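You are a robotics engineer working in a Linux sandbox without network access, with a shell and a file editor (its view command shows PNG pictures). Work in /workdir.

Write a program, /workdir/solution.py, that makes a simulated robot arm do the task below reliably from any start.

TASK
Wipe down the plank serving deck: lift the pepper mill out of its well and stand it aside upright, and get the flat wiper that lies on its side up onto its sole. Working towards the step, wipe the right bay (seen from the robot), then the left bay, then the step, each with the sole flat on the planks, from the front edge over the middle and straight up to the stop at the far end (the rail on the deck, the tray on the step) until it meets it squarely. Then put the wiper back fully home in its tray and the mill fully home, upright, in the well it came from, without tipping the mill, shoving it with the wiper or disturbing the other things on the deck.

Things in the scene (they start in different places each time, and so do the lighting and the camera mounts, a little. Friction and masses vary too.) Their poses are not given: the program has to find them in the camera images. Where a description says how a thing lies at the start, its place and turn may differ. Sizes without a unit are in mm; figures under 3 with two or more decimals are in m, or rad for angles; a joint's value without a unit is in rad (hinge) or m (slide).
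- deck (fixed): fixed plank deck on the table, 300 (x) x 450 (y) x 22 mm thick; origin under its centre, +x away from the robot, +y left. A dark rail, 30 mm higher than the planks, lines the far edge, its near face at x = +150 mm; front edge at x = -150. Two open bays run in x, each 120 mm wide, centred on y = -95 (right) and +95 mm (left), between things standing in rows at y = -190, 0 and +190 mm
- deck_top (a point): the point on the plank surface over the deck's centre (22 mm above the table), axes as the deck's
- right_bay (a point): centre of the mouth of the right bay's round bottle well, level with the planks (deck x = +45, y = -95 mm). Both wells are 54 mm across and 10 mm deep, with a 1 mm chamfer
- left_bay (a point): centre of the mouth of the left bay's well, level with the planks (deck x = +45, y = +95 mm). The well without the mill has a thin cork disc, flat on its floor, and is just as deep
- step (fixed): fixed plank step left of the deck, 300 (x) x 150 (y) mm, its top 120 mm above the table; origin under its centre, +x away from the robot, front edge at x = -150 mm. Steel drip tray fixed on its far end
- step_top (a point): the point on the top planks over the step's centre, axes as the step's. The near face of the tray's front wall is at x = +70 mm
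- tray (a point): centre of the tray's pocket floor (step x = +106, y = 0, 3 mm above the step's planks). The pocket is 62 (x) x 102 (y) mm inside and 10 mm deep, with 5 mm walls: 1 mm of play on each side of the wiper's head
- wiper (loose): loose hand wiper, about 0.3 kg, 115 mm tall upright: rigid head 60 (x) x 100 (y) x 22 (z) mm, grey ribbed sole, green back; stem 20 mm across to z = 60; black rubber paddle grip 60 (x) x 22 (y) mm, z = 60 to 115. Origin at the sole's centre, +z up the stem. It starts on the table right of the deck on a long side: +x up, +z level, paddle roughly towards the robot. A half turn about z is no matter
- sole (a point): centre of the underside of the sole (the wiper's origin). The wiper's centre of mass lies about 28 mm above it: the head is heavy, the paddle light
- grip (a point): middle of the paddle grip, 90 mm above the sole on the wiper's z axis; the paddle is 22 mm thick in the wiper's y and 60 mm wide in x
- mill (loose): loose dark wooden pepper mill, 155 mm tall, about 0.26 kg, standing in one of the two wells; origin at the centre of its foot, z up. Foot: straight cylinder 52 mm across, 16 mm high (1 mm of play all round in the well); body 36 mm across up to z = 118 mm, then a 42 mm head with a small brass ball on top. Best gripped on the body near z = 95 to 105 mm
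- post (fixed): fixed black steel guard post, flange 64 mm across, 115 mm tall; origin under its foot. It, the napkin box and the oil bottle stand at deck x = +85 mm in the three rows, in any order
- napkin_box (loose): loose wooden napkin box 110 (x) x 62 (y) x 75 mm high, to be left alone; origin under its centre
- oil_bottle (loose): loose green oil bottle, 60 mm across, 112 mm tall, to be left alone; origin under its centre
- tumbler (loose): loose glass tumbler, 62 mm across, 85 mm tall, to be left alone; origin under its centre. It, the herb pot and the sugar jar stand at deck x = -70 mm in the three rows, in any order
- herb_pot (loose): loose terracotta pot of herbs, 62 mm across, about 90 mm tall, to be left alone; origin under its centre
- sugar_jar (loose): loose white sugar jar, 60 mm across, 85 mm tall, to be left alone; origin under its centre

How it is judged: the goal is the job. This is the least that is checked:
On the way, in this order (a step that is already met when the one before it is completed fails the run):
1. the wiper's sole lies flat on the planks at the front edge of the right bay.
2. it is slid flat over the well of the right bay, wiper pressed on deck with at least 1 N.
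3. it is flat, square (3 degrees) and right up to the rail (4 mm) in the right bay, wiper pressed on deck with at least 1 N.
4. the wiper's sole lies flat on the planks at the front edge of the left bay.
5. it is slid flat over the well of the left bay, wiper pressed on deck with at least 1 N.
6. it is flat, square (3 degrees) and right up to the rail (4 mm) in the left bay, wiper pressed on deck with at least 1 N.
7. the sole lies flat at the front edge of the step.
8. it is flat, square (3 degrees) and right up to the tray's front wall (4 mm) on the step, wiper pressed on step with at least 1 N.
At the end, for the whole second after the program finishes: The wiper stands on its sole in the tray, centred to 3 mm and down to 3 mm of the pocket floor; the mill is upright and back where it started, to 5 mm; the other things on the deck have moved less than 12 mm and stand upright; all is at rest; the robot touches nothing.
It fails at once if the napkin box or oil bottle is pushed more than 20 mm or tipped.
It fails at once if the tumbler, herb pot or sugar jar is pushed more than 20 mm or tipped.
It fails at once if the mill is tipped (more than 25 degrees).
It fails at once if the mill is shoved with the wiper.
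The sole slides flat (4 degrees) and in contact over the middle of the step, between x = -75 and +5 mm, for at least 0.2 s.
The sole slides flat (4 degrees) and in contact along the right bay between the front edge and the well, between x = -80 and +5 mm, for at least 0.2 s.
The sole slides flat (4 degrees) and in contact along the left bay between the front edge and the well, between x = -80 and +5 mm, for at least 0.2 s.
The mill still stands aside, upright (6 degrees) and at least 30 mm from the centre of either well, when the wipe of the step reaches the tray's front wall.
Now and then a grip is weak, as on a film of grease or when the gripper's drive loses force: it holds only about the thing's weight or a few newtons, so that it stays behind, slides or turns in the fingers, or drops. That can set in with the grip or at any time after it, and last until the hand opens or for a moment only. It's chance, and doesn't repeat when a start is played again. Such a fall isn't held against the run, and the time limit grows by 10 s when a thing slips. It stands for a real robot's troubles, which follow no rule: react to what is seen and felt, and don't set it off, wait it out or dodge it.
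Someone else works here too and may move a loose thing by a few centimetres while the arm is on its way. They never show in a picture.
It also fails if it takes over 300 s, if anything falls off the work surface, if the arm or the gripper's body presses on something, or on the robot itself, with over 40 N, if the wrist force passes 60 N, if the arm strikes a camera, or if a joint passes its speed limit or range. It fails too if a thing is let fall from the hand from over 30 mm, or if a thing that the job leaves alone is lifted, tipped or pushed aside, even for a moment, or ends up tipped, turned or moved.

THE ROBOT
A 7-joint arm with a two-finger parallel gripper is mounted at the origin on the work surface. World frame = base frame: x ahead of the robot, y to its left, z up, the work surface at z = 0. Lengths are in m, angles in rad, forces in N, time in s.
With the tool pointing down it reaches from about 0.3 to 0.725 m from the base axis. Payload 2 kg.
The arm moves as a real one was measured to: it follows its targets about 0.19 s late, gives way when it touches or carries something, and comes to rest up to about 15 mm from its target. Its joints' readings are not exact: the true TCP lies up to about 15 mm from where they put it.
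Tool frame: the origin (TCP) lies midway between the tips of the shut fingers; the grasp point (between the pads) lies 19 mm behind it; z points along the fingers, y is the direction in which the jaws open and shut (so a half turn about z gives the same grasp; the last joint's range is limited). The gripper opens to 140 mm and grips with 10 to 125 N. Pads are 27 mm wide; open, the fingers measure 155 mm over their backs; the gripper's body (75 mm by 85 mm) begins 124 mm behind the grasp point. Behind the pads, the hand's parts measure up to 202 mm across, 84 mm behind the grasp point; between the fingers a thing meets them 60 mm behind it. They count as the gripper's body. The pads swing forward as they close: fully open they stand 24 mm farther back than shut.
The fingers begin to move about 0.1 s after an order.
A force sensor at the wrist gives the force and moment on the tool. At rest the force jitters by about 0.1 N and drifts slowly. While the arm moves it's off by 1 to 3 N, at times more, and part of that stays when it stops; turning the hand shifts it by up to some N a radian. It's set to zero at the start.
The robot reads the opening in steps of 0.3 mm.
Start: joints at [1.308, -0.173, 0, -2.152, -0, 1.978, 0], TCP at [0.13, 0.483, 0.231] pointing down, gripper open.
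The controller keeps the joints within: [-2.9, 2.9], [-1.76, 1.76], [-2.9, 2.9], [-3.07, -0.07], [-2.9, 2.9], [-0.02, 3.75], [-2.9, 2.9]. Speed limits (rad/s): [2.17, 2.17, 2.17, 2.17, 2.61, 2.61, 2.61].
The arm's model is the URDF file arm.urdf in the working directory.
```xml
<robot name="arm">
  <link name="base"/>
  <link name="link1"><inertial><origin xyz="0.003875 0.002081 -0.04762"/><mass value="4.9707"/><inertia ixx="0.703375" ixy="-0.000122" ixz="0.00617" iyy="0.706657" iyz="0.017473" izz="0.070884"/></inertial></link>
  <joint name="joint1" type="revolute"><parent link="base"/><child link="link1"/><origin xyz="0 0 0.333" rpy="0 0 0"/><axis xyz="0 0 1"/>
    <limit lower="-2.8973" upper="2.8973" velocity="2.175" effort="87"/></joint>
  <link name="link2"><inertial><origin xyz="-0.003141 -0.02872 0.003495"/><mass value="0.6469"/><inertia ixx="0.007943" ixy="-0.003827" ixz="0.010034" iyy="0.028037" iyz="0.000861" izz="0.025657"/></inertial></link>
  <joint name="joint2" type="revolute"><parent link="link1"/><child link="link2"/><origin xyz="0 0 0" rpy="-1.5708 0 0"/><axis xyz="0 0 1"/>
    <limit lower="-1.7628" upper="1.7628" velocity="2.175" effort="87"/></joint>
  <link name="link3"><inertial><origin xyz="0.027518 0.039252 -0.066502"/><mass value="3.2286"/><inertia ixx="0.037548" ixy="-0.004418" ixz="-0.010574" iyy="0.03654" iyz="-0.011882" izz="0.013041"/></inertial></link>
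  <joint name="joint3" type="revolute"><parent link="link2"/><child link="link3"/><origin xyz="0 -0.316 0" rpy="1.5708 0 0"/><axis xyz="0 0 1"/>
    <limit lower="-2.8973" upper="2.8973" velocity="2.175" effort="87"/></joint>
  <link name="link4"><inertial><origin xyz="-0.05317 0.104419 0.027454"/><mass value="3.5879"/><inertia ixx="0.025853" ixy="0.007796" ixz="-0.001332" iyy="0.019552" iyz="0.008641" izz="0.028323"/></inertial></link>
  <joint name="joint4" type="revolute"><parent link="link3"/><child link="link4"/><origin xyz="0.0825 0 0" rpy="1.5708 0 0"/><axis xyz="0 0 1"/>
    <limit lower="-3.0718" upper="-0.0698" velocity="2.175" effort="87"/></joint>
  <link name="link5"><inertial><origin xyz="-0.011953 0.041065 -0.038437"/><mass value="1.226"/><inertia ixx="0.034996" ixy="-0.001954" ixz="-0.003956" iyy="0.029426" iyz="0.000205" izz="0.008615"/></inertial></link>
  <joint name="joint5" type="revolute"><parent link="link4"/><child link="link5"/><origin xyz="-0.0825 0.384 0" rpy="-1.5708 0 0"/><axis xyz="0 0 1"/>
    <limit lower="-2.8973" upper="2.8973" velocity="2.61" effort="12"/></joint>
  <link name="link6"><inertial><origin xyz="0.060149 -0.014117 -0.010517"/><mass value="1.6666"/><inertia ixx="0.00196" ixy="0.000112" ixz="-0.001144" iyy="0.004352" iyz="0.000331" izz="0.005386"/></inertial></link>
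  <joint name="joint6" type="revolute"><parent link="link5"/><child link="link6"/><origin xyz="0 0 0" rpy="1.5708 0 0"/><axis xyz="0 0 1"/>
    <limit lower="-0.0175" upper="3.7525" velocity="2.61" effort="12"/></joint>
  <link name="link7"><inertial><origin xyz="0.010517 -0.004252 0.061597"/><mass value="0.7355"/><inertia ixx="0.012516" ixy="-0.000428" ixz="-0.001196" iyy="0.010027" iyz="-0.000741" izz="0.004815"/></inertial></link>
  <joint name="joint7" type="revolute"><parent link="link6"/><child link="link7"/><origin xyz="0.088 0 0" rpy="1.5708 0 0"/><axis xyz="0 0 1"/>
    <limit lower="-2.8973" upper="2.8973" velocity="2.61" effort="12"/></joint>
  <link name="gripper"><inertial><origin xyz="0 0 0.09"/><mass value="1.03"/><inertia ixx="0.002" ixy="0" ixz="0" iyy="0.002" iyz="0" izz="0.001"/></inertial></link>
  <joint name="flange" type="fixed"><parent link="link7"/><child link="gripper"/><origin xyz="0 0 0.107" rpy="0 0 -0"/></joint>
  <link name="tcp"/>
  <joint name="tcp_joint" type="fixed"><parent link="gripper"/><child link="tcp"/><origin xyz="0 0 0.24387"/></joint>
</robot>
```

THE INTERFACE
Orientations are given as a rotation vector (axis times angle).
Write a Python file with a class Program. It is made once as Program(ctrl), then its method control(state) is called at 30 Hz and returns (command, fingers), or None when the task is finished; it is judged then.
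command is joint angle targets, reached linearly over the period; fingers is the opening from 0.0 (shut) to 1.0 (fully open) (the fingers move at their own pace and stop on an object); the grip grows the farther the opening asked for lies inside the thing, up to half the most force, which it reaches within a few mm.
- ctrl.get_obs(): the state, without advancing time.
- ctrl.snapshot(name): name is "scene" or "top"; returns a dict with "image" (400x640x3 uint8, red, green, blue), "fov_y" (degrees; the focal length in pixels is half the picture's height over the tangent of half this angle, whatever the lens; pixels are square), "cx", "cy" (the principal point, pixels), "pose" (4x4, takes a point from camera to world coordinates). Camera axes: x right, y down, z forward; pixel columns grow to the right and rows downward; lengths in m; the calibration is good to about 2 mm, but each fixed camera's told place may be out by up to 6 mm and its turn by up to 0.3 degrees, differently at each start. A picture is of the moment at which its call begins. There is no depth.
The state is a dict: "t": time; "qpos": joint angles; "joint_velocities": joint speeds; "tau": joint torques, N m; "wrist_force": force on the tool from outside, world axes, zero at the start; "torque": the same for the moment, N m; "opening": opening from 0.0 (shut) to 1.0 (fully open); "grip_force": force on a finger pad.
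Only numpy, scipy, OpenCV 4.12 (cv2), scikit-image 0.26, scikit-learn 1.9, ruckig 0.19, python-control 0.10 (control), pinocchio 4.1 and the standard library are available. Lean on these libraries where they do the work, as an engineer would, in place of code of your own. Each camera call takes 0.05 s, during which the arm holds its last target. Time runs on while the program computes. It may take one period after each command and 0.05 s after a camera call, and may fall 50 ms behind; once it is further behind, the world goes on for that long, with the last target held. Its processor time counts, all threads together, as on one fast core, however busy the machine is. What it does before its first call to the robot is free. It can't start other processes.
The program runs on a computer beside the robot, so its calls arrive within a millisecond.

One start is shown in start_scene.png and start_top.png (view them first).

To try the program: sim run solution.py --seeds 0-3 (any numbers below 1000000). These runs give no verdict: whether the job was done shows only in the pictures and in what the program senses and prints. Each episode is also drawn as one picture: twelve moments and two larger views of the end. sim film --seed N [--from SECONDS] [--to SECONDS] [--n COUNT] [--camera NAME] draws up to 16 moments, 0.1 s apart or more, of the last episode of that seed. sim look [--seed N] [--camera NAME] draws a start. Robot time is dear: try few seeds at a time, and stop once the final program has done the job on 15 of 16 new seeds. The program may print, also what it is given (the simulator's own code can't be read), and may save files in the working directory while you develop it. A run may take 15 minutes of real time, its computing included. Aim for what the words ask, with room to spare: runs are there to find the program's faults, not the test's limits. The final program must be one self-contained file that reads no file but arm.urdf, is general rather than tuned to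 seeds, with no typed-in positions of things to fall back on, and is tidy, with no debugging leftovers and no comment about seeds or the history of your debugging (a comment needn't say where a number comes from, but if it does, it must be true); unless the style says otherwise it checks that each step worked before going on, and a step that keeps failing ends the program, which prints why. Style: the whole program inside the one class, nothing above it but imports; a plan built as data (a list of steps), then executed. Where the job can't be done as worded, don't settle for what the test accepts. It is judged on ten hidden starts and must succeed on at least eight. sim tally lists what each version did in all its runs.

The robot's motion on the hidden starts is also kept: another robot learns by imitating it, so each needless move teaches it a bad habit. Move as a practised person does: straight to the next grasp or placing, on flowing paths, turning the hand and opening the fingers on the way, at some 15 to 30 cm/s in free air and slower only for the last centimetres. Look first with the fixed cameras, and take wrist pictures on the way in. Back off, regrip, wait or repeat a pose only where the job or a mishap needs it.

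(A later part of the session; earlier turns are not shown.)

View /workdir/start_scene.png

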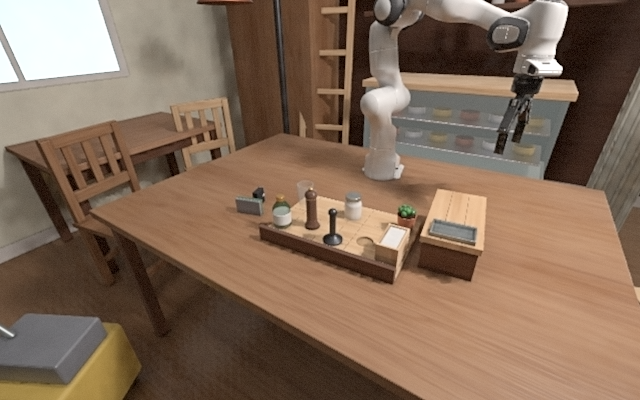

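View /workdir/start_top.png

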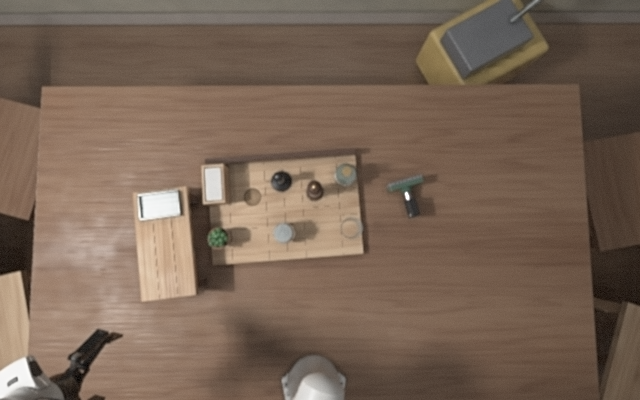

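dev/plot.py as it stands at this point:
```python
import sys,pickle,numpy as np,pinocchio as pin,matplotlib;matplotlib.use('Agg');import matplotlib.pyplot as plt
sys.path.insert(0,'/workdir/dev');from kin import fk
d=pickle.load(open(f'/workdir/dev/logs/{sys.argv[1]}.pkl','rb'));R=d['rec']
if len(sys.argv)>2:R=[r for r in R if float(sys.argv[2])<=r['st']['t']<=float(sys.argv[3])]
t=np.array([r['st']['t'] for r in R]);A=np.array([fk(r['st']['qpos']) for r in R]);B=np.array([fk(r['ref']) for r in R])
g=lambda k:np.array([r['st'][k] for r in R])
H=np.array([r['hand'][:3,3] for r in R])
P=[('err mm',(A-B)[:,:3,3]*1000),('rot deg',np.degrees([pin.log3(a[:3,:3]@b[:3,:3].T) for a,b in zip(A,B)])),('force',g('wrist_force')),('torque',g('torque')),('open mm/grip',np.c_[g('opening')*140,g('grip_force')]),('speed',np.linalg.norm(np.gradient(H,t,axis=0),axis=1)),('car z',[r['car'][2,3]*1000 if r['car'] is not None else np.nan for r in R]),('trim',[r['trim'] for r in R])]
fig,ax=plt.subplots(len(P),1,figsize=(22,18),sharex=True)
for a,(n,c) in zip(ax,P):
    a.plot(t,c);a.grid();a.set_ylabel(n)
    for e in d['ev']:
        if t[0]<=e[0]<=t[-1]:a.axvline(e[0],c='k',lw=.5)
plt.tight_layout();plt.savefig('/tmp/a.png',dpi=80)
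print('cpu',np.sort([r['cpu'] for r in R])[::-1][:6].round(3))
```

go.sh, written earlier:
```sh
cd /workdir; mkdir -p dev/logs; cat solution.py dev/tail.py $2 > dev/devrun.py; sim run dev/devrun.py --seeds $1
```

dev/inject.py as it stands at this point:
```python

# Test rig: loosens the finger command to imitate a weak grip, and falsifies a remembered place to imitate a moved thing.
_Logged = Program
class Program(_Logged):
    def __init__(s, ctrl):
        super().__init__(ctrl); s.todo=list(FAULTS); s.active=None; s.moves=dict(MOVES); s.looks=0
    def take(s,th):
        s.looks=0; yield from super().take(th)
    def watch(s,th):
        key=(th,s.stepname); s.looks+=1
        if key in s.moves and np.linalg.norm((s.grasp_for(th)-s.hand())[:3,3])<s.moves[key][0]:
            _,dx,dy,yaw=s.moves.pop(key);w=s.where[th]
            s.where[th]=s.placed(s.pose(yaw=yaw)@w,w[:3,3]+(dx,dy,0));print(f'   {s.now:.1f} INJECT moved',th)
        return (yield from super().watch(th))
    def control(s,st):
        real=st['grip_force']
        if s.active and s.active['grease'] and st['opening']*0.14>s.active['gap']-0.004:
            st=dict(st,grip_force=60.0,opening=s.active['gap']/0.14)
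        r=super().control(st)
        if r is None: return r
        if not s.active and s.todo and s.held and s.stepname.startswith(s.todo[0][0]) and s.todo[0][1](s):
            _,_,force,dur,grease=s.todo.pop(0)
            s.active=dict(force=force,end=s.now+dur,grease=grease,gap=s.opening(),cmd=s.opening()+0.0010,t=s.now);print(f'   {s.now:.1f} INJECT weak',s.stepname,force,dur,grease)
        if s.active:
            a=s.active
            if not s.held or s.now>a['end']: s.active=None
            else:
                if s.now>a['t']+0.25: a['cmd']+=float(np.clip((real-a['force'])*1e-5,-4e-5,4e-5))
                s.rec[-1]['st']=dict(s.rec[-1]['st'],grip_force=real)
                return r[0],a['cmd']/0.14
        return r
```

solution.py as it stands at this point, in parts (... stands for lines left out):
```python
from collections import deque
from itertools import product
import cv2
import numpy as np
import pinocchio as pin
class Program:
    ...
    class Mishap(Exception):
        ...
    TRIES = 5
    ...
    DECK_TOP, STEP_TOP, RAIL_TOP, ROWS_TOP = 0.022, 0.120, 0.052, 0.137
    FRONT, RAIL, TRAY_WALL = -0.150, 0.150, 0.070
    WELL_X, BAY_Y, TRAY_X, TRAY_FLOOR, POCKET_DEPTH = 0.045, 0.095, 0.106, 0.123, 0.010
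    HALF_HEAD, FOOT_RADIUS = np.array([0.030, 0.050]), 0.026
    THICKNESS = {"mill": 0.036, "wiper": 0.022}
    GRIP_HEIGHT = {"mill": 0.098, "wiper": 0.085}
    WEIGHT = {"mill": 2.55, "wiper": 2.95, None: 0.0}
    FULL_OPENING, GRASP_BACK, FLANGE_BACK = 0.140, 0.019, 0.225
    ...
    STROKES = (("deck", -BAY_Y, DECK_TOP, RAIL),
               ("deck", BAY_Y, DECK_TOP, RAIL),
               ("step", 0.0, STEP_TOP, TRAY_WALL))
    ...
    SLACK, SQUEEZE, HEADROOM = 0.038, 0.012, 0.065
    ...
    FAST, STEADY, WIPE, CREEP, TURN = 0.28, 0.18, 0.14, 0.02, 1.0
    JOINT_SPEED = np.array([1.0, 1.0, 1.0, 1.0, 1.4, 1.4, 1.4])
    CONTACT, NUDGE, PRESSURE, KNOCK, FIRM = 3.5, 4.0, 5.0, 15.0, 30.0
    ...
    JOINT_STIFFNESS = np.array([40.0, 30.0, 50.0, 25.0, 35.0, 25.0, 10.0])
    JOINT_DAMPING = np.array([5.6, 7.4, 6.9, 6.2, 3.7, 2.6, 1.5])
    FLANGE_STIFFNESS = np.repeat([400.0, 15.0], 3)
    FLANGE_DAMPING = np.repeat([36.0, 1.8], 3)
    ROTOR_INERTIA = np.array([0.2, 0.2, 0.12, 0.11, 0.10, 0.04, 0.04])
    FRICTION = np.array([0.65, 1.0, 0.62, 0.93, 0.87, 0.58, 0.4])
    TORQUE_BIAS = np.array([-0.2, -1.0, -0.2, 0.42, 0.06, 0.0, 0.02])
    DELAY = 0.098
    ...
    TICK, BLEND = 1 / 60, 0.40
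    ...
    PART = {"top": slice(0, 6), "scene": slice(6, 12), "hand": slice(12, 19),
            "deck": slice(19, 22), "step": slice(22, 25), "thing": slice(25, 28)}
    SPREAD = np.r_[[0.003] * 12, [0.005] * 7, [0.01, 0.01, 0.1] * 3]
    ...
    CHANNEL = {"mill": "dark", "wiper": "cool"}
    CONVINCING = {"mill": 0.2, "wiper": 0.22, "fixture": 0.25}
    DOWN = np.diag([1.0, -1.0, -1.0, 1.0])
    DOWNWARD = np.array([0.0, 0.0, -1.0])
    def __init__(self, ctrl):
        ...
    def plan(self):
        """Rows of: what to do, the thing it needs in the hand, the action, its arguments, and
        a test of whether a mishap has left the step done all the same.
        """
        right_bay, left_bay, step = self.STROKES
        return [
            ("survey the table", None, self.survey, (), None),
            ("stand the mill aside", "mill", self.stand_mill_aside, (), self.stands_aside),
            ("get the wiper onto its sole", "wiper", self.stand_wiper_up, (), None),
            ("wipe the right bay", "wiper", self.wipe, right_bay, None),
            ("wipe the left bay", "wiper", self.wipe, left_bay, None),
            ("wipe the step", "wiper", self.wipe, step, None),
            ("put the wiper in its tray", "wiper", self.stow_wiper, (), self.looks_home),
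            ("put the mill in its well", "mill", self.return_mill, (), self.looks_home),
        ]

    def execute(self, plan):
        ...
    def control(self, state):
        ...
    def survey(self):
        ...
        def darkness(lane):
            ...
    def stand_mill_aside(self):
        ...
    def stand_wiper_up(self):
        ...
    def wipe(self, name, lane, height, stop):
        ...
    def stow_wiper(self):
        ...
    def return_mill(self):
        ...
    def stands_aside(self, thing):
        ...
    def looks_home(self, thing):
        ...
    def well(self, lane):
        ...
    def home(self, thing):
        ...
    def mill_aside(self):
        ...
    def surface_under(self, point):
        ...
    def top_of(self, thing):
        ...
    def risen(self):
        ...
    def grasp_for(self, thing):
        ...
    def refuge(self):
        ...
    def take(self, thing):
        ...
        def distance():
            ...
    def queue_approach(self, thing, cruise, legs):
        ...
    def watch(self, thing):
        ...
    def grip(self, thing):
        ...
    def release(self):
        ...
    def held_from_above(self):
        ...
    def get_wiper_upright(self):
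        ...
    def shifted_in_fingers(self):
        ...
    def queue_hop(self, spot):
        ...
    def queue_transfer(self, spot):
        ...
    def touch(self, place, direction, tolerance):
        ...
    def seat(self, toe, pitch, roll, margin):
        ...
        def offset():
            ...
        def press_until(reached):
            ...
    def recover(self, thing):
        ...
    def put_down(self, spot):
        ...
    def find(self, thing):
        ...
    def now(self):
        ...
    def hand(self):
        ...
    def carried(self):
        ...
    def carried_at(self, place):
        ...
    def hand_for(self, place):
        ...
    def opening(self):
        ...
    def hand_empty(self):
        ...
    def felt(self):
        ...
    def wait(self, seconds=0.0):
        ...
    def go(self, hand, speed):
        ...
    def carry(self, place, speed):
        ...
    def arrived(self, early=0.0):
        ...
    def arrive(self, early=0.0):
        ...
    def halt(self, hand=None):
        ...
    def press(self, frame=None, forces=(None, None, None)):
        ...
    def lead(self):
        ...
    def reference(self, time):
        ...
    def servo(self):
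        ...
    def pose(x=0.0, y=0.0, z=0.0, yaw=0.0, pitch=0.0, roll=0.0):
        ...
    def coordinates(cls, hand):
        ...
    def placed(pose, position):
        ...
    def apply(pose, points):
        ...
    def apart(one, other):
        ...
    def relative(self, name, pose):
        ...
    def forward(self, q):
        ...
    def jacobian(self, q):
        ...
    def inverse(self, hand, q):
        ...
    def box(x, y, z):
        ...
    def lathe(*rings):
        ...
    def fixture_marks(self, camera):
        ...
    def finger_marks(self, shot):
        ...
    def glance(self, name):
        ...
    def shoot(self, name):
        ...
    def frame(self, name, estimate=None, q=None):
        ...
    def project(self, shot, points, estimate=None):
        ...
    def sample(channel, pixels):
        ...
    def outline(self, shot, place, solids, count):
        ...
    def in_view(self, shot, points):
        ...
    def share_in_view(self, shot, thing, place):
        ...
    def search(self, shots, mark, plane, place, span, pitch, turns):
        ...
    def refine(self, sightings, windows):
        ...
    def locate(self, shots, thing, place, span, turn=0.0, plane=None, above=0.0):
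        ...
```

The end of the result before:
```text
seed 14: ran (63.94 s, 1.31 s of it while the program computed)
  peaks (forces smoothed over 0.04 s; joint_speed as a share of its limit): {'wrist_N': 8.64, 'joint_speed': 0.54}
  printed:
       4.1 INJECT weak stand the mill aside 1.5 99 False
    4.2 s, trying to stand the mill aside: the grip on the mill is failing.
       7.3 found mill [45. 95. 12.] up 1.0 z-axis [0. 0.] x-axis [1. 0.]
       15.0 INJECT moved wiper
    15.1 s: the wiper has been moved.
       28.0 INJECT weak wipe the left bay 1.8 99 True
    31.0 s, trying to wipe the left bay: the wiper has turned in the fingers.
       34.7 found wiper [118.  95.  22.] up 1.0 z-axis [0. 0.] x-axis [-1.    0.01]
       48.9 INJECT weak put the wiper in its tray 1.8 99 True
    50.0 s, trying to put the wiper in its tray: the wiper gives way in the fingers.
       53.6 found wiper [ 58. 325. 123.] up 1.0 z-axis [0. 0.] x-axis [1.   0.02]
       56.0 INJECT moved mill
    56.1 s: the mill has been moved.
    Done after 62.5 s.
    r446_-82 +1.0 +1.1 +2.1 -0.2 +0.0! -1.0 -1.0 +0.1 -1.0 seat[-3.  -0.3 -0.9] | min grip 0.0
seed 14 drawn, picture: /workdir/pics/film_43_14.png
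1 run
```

```bash
cd /workdir && python dev/plot.py r446_-82; sim tally dev/devrun.py | tail -2
```

View /tmp/a.png

View /workdir/pics/film_43_14.png

```text
cpu [0.469 0.449 0.283 0.036 0.034 0.031]
version 6, dev/devrun.py: 6 runs, on seeds 8-13; peak wrist force 9 N, highest fall 0 mm, largest shift of a thing to be left alone 1 mm
version 7, dev/devrun.py as it stands: 1 runs, on seeds 14; peak wrist force 9 N, highest fall 1 mm, largest shift of a thing to be left alone 0 mm
```

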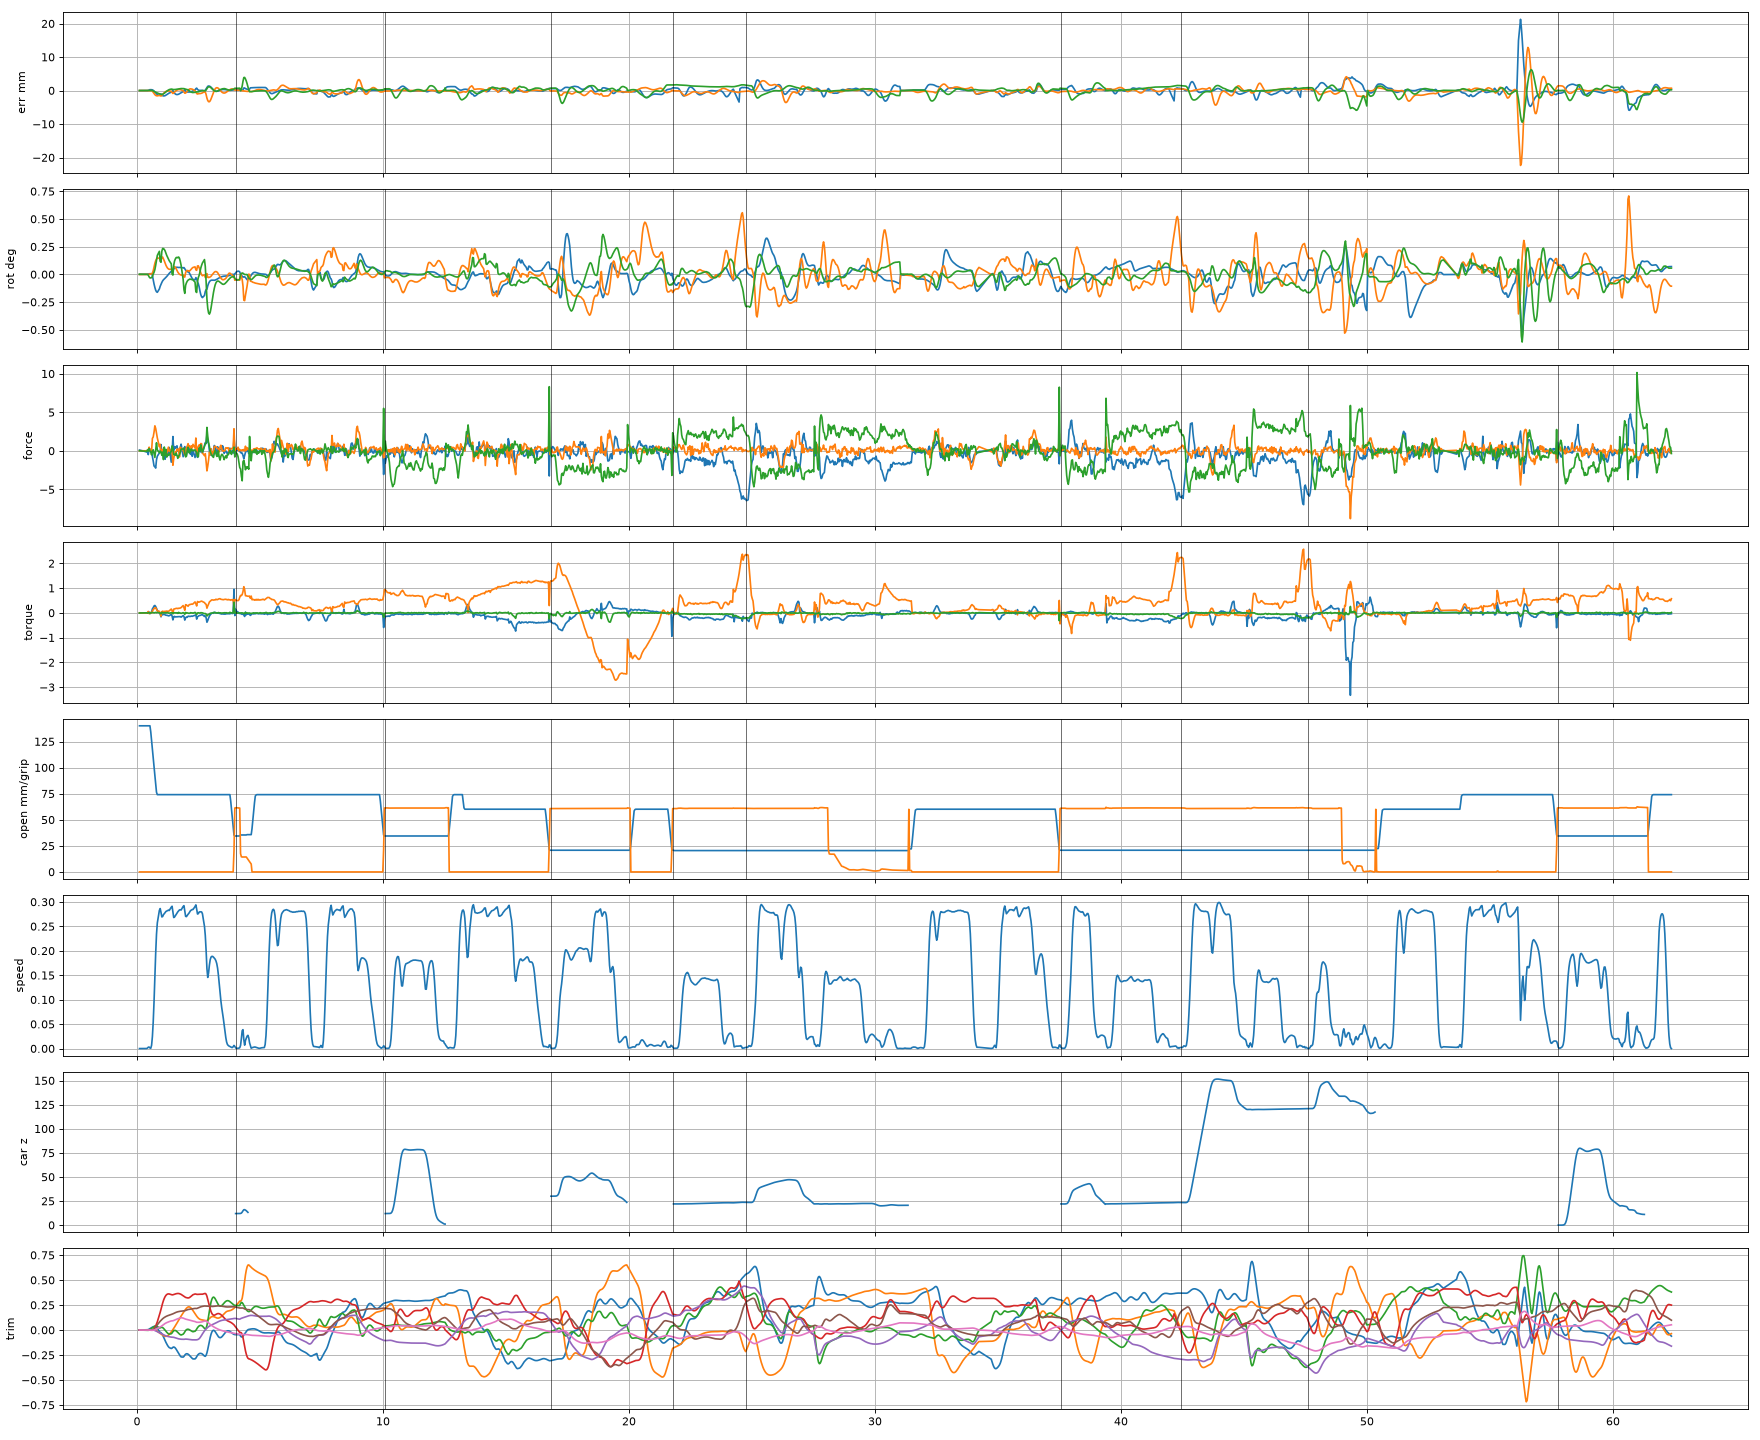

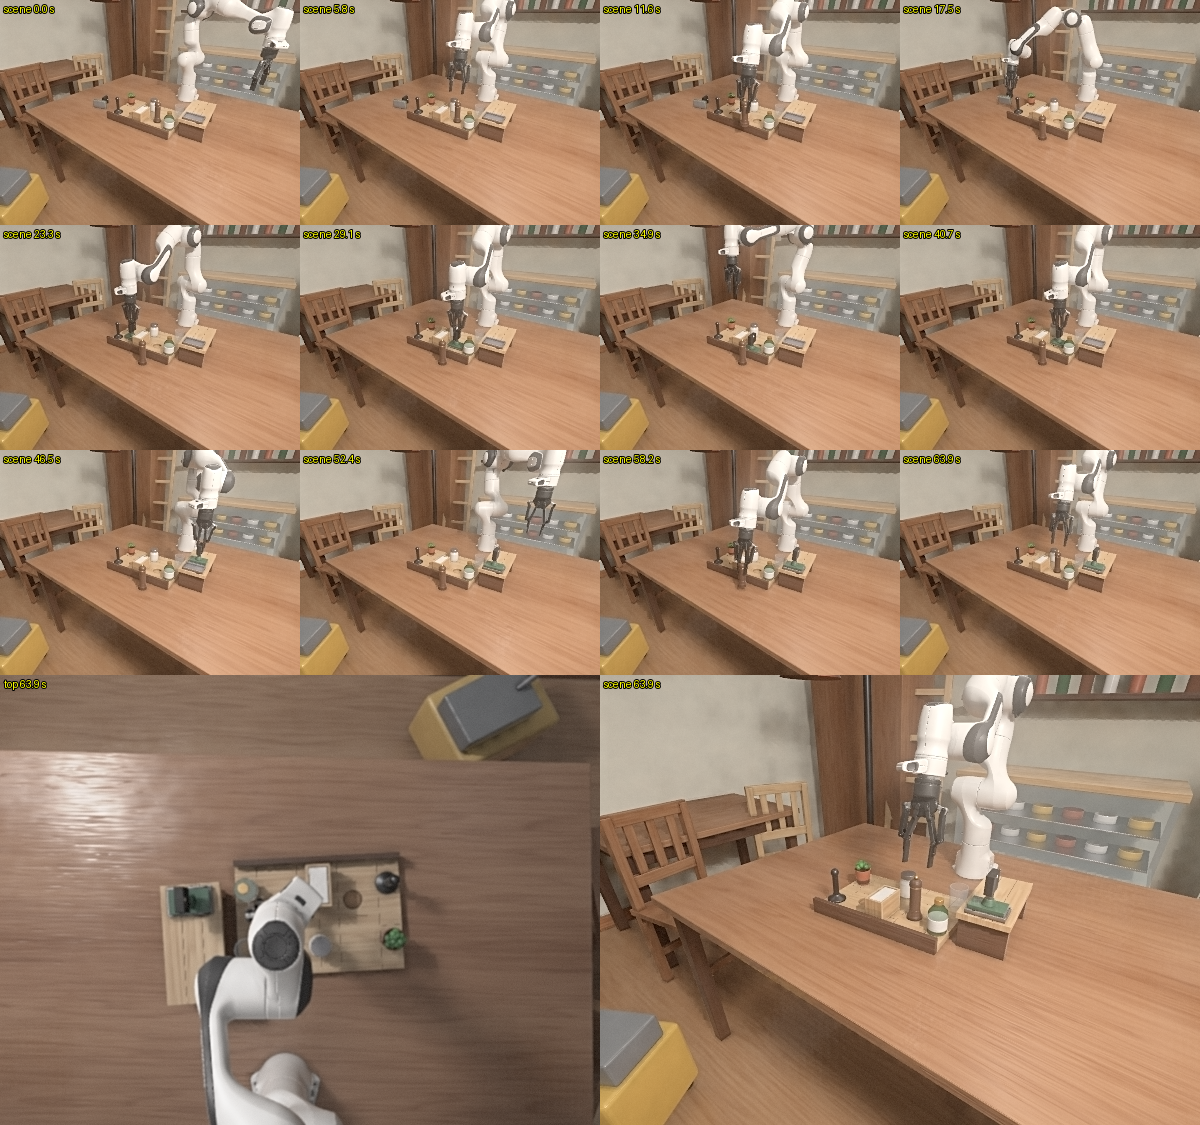

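```bash
cd /workdir && sed -i 's/cmd=s.opening()+0.0010/cmd=s.opening()+0.00125/' dev/inject.py && cat > dev/fb.py <<'E'
FAULTS=[('get the wiper',lambda s:s.now>s.t0+0.5,1.5,99,False),
        ('wipe the left',lambda s:s.now>s.t0+0.9,0.8,99,True),
        ('put the mill',lambda s:s.feeling,1.5,99,True)]
MOVES={('wiper','stand the mill aside'):(0.15,-0.02,0.02,-0.15)}
E
bash dev/go.sh 15-16 "dev/inject.py dev/fb.py"; sim tally dev/devrun.py | tail -1
```

```text
seed 15: ran (58.94 s, 1.27 s of it while the program computed)
  peaks (forces smoothed over 0.04 s; joint_speed as a share of its limit): {'wrist_N': 8.57, 'joint_speed': 0.54}
  printed:
       9.0 INJECT moved wiper
    9.1 s: the wiper has been moved.
       11.2 INJECT weak get the wiper onto its sole 1.5 99 False
    13.0 s: the wiper has shifted in the fingers.
    15.6 s, trying to get the wiper onto its sole: the wiper has slid in the fingers.
       19.0 found wiper [-189. -130.    0.] up 1.0 z-axis [0. 0.] x-axis [-1.   -0.09]
       27.0 INJECT weak wipe the left bay 0.8 99 True
    29.7 s, trying to wipe the left bay: the wiper has slid in the fingers.
       33.2 found wiper [-131.   93.   22.] up 1.0 z-axis [0. 0.] x-axis [-1.   -0.01]
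       53.4 INJECT weak put the mill in its well 1.5 99 True
    54.3 s, trying to put the mill in its well: the mill gives way in the fingers.
       57.5 found mill [ 45. -95.  12.] up 1.0 z-axis [0. 0.] x-axis [ 1. -0.]
    Done after 57.5 s.
    r509_93 +2.0 +0.0! +0.4 -1.5 +0.0! +0.2 +5.9 +1.2 -0.1 seat[-0.6  4.2  1.3] | min grip 0.0
seed 16: ran (80.02 s, 1.27 s of it while the program computed)
  peaks (forces smoothed over 0.04 s; joint_speed as a share of its limit): {'wrist_N': 8.41, 'joint_speed': 0.55}
  printed:
       9.6 INJECT moved wiper
    9.6 s: the wiper has been moved.
       11.6 INJECT weak get the wiper onto its sole 1.5 99 False
    13.1 s: the wiper has shifted in the fingers.
    15.6 s, trying to get the wiper onto its sole: the wiper has slid in the fingers.
       19.2 found wiper [-182. -119.    0.] up 1.0 z-axis [0. 0.] x-axis [-1.   -0.04]
       27.2 INJECT weak wipe the left bay 0.8 99 True
    28.5 s, trying to wipe the left bay: the wiper has slid in the fingers.
       31.8 found wiper [-143.   97.   22.] up 1.0 z-axis [0. 0.] x-axis [-1.   -0.02]
       52.0 INJECT weak put the mill in its well 1.5 99 True
    53.2 s, trying to put the mill in its well: the mill gives way in the fingers.
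       56.5 found mill [ -78. -107.   22.] up 1.0 z-axis [0. 0.] x-axis [ 1. -0.]
    57.0 s: the mill has been moved.
    57.5 s: the mill has been moved.
    59.6 s, trying to put the mill in its well: the fingers closed to 24 mm with 0 N.
       62.4 found mill [ -78. -108.   22.] up 1.0 z-axis [0. 0.] x-axis [ 1.   -0.01]
    62.9 s: the mill has been moved.
    63.4 s: the mill has been moved.
    63.9 s: the mill has been moved.
    65.9 s, trying to put the mill in its well: the fingers closed to 25 mm with 39 N.
       68.8 found mill [ -77. -106.   22.] up 1.0 z-axis [0. 0.] x-axis [1.   0.01]
    69.4 s: the mill has been moved.
    69.8 s: the mill has been moved.
    72.2 s, trying to put the mill in its well: the fingers closed to 24 mm with 0 N.
       74.9 found mill [ -77. -106.   22.] up 1.0 z-axis [0. 0.] x-axis [1.   0.01]
    75.5 s: the mill has been moved.
    75.9 s: the mill has been moved.
    76.6 s: the mill has been moved.
    78.5 s, trying to put the mill in its well: the fingers closed to 25 mm with 39 N.
    Stopped: could not put the mill in its well in 5 tries.
    r508_-59 +1.5 +0.0! +0.3 -0.6 +15.9! +0.1 -0.6 +0.2 -0.8 seat[-0.1 -0.2  1.4] | min grip 0.0
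seed 15 drawn, picture: /workdir/pics/film_45_15.png
seed 16 drawn, picture: /workdir/pics/film_45_16.png
2 run
version 8, dev/devrun.py as it stands: 2 runs, on seeds 15-16; peak wrist force 9 N, highest fall 13 mm, largest shift of a thing to be left alone 204 mm
```

View /workdir/pics/film_45_16.png

```bash
cd /workdir && sim film --seed 16 --from 51.8 --to 55 --n 12; sim film --seed 16 --from 11.4 --to 16 --n 16; python dev/plot.py r508_-59 50 56
```

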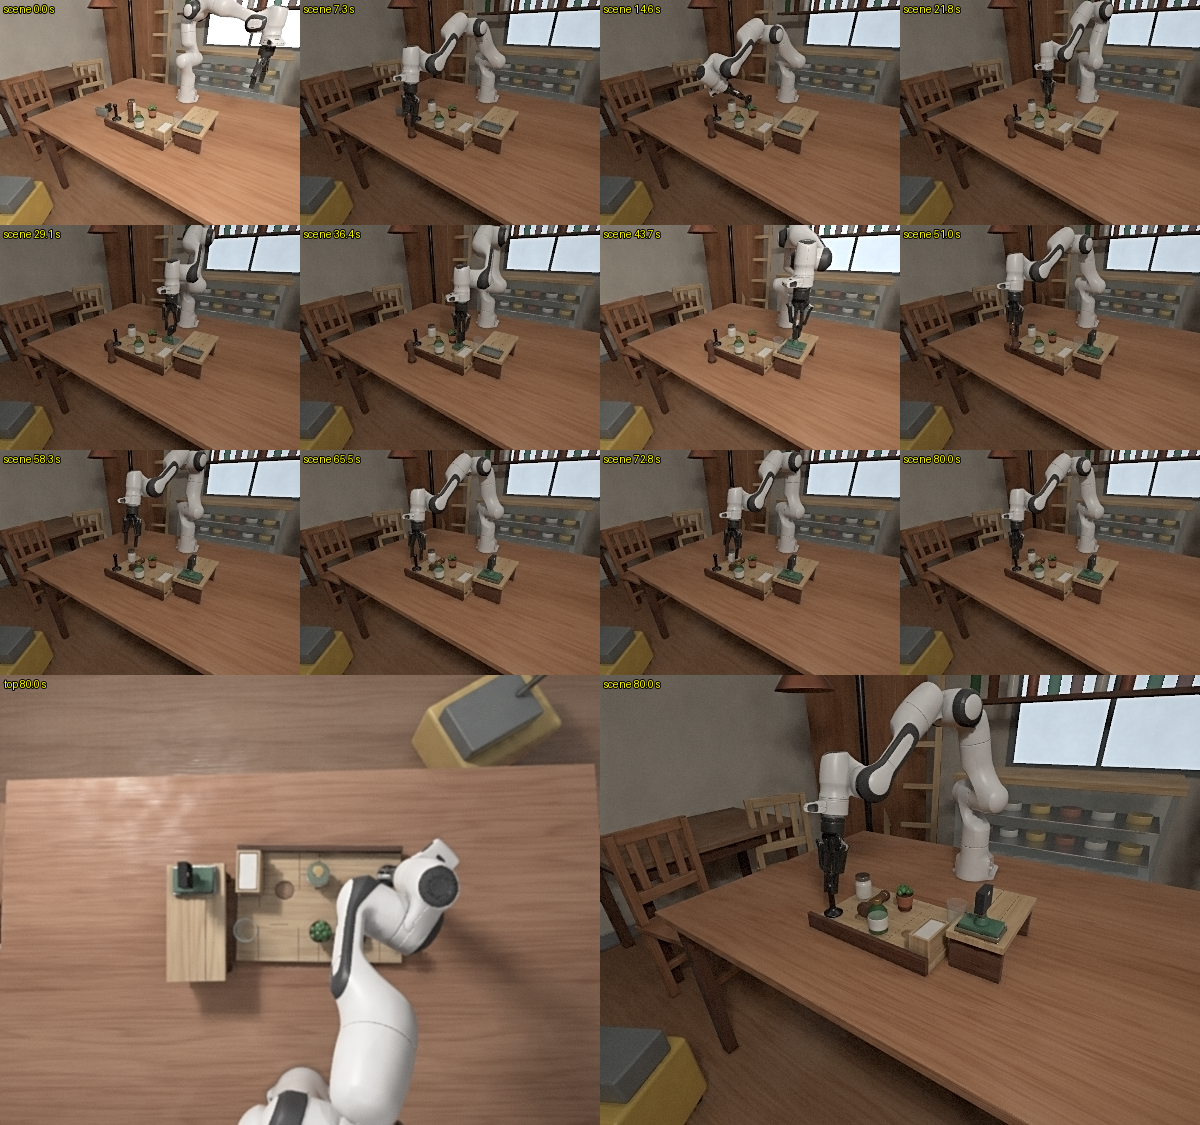

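```text
picture: /workdir/pics/part_3_16.png
picture: /workdir/pics/part_4_16.png
cpu [0.001 0.001 0.001 0.001 0.001 0.001]
```

View /workdir/pics/part_3_16.png

View /tmp/a.png

View /workdir/pics/part_4_16.png

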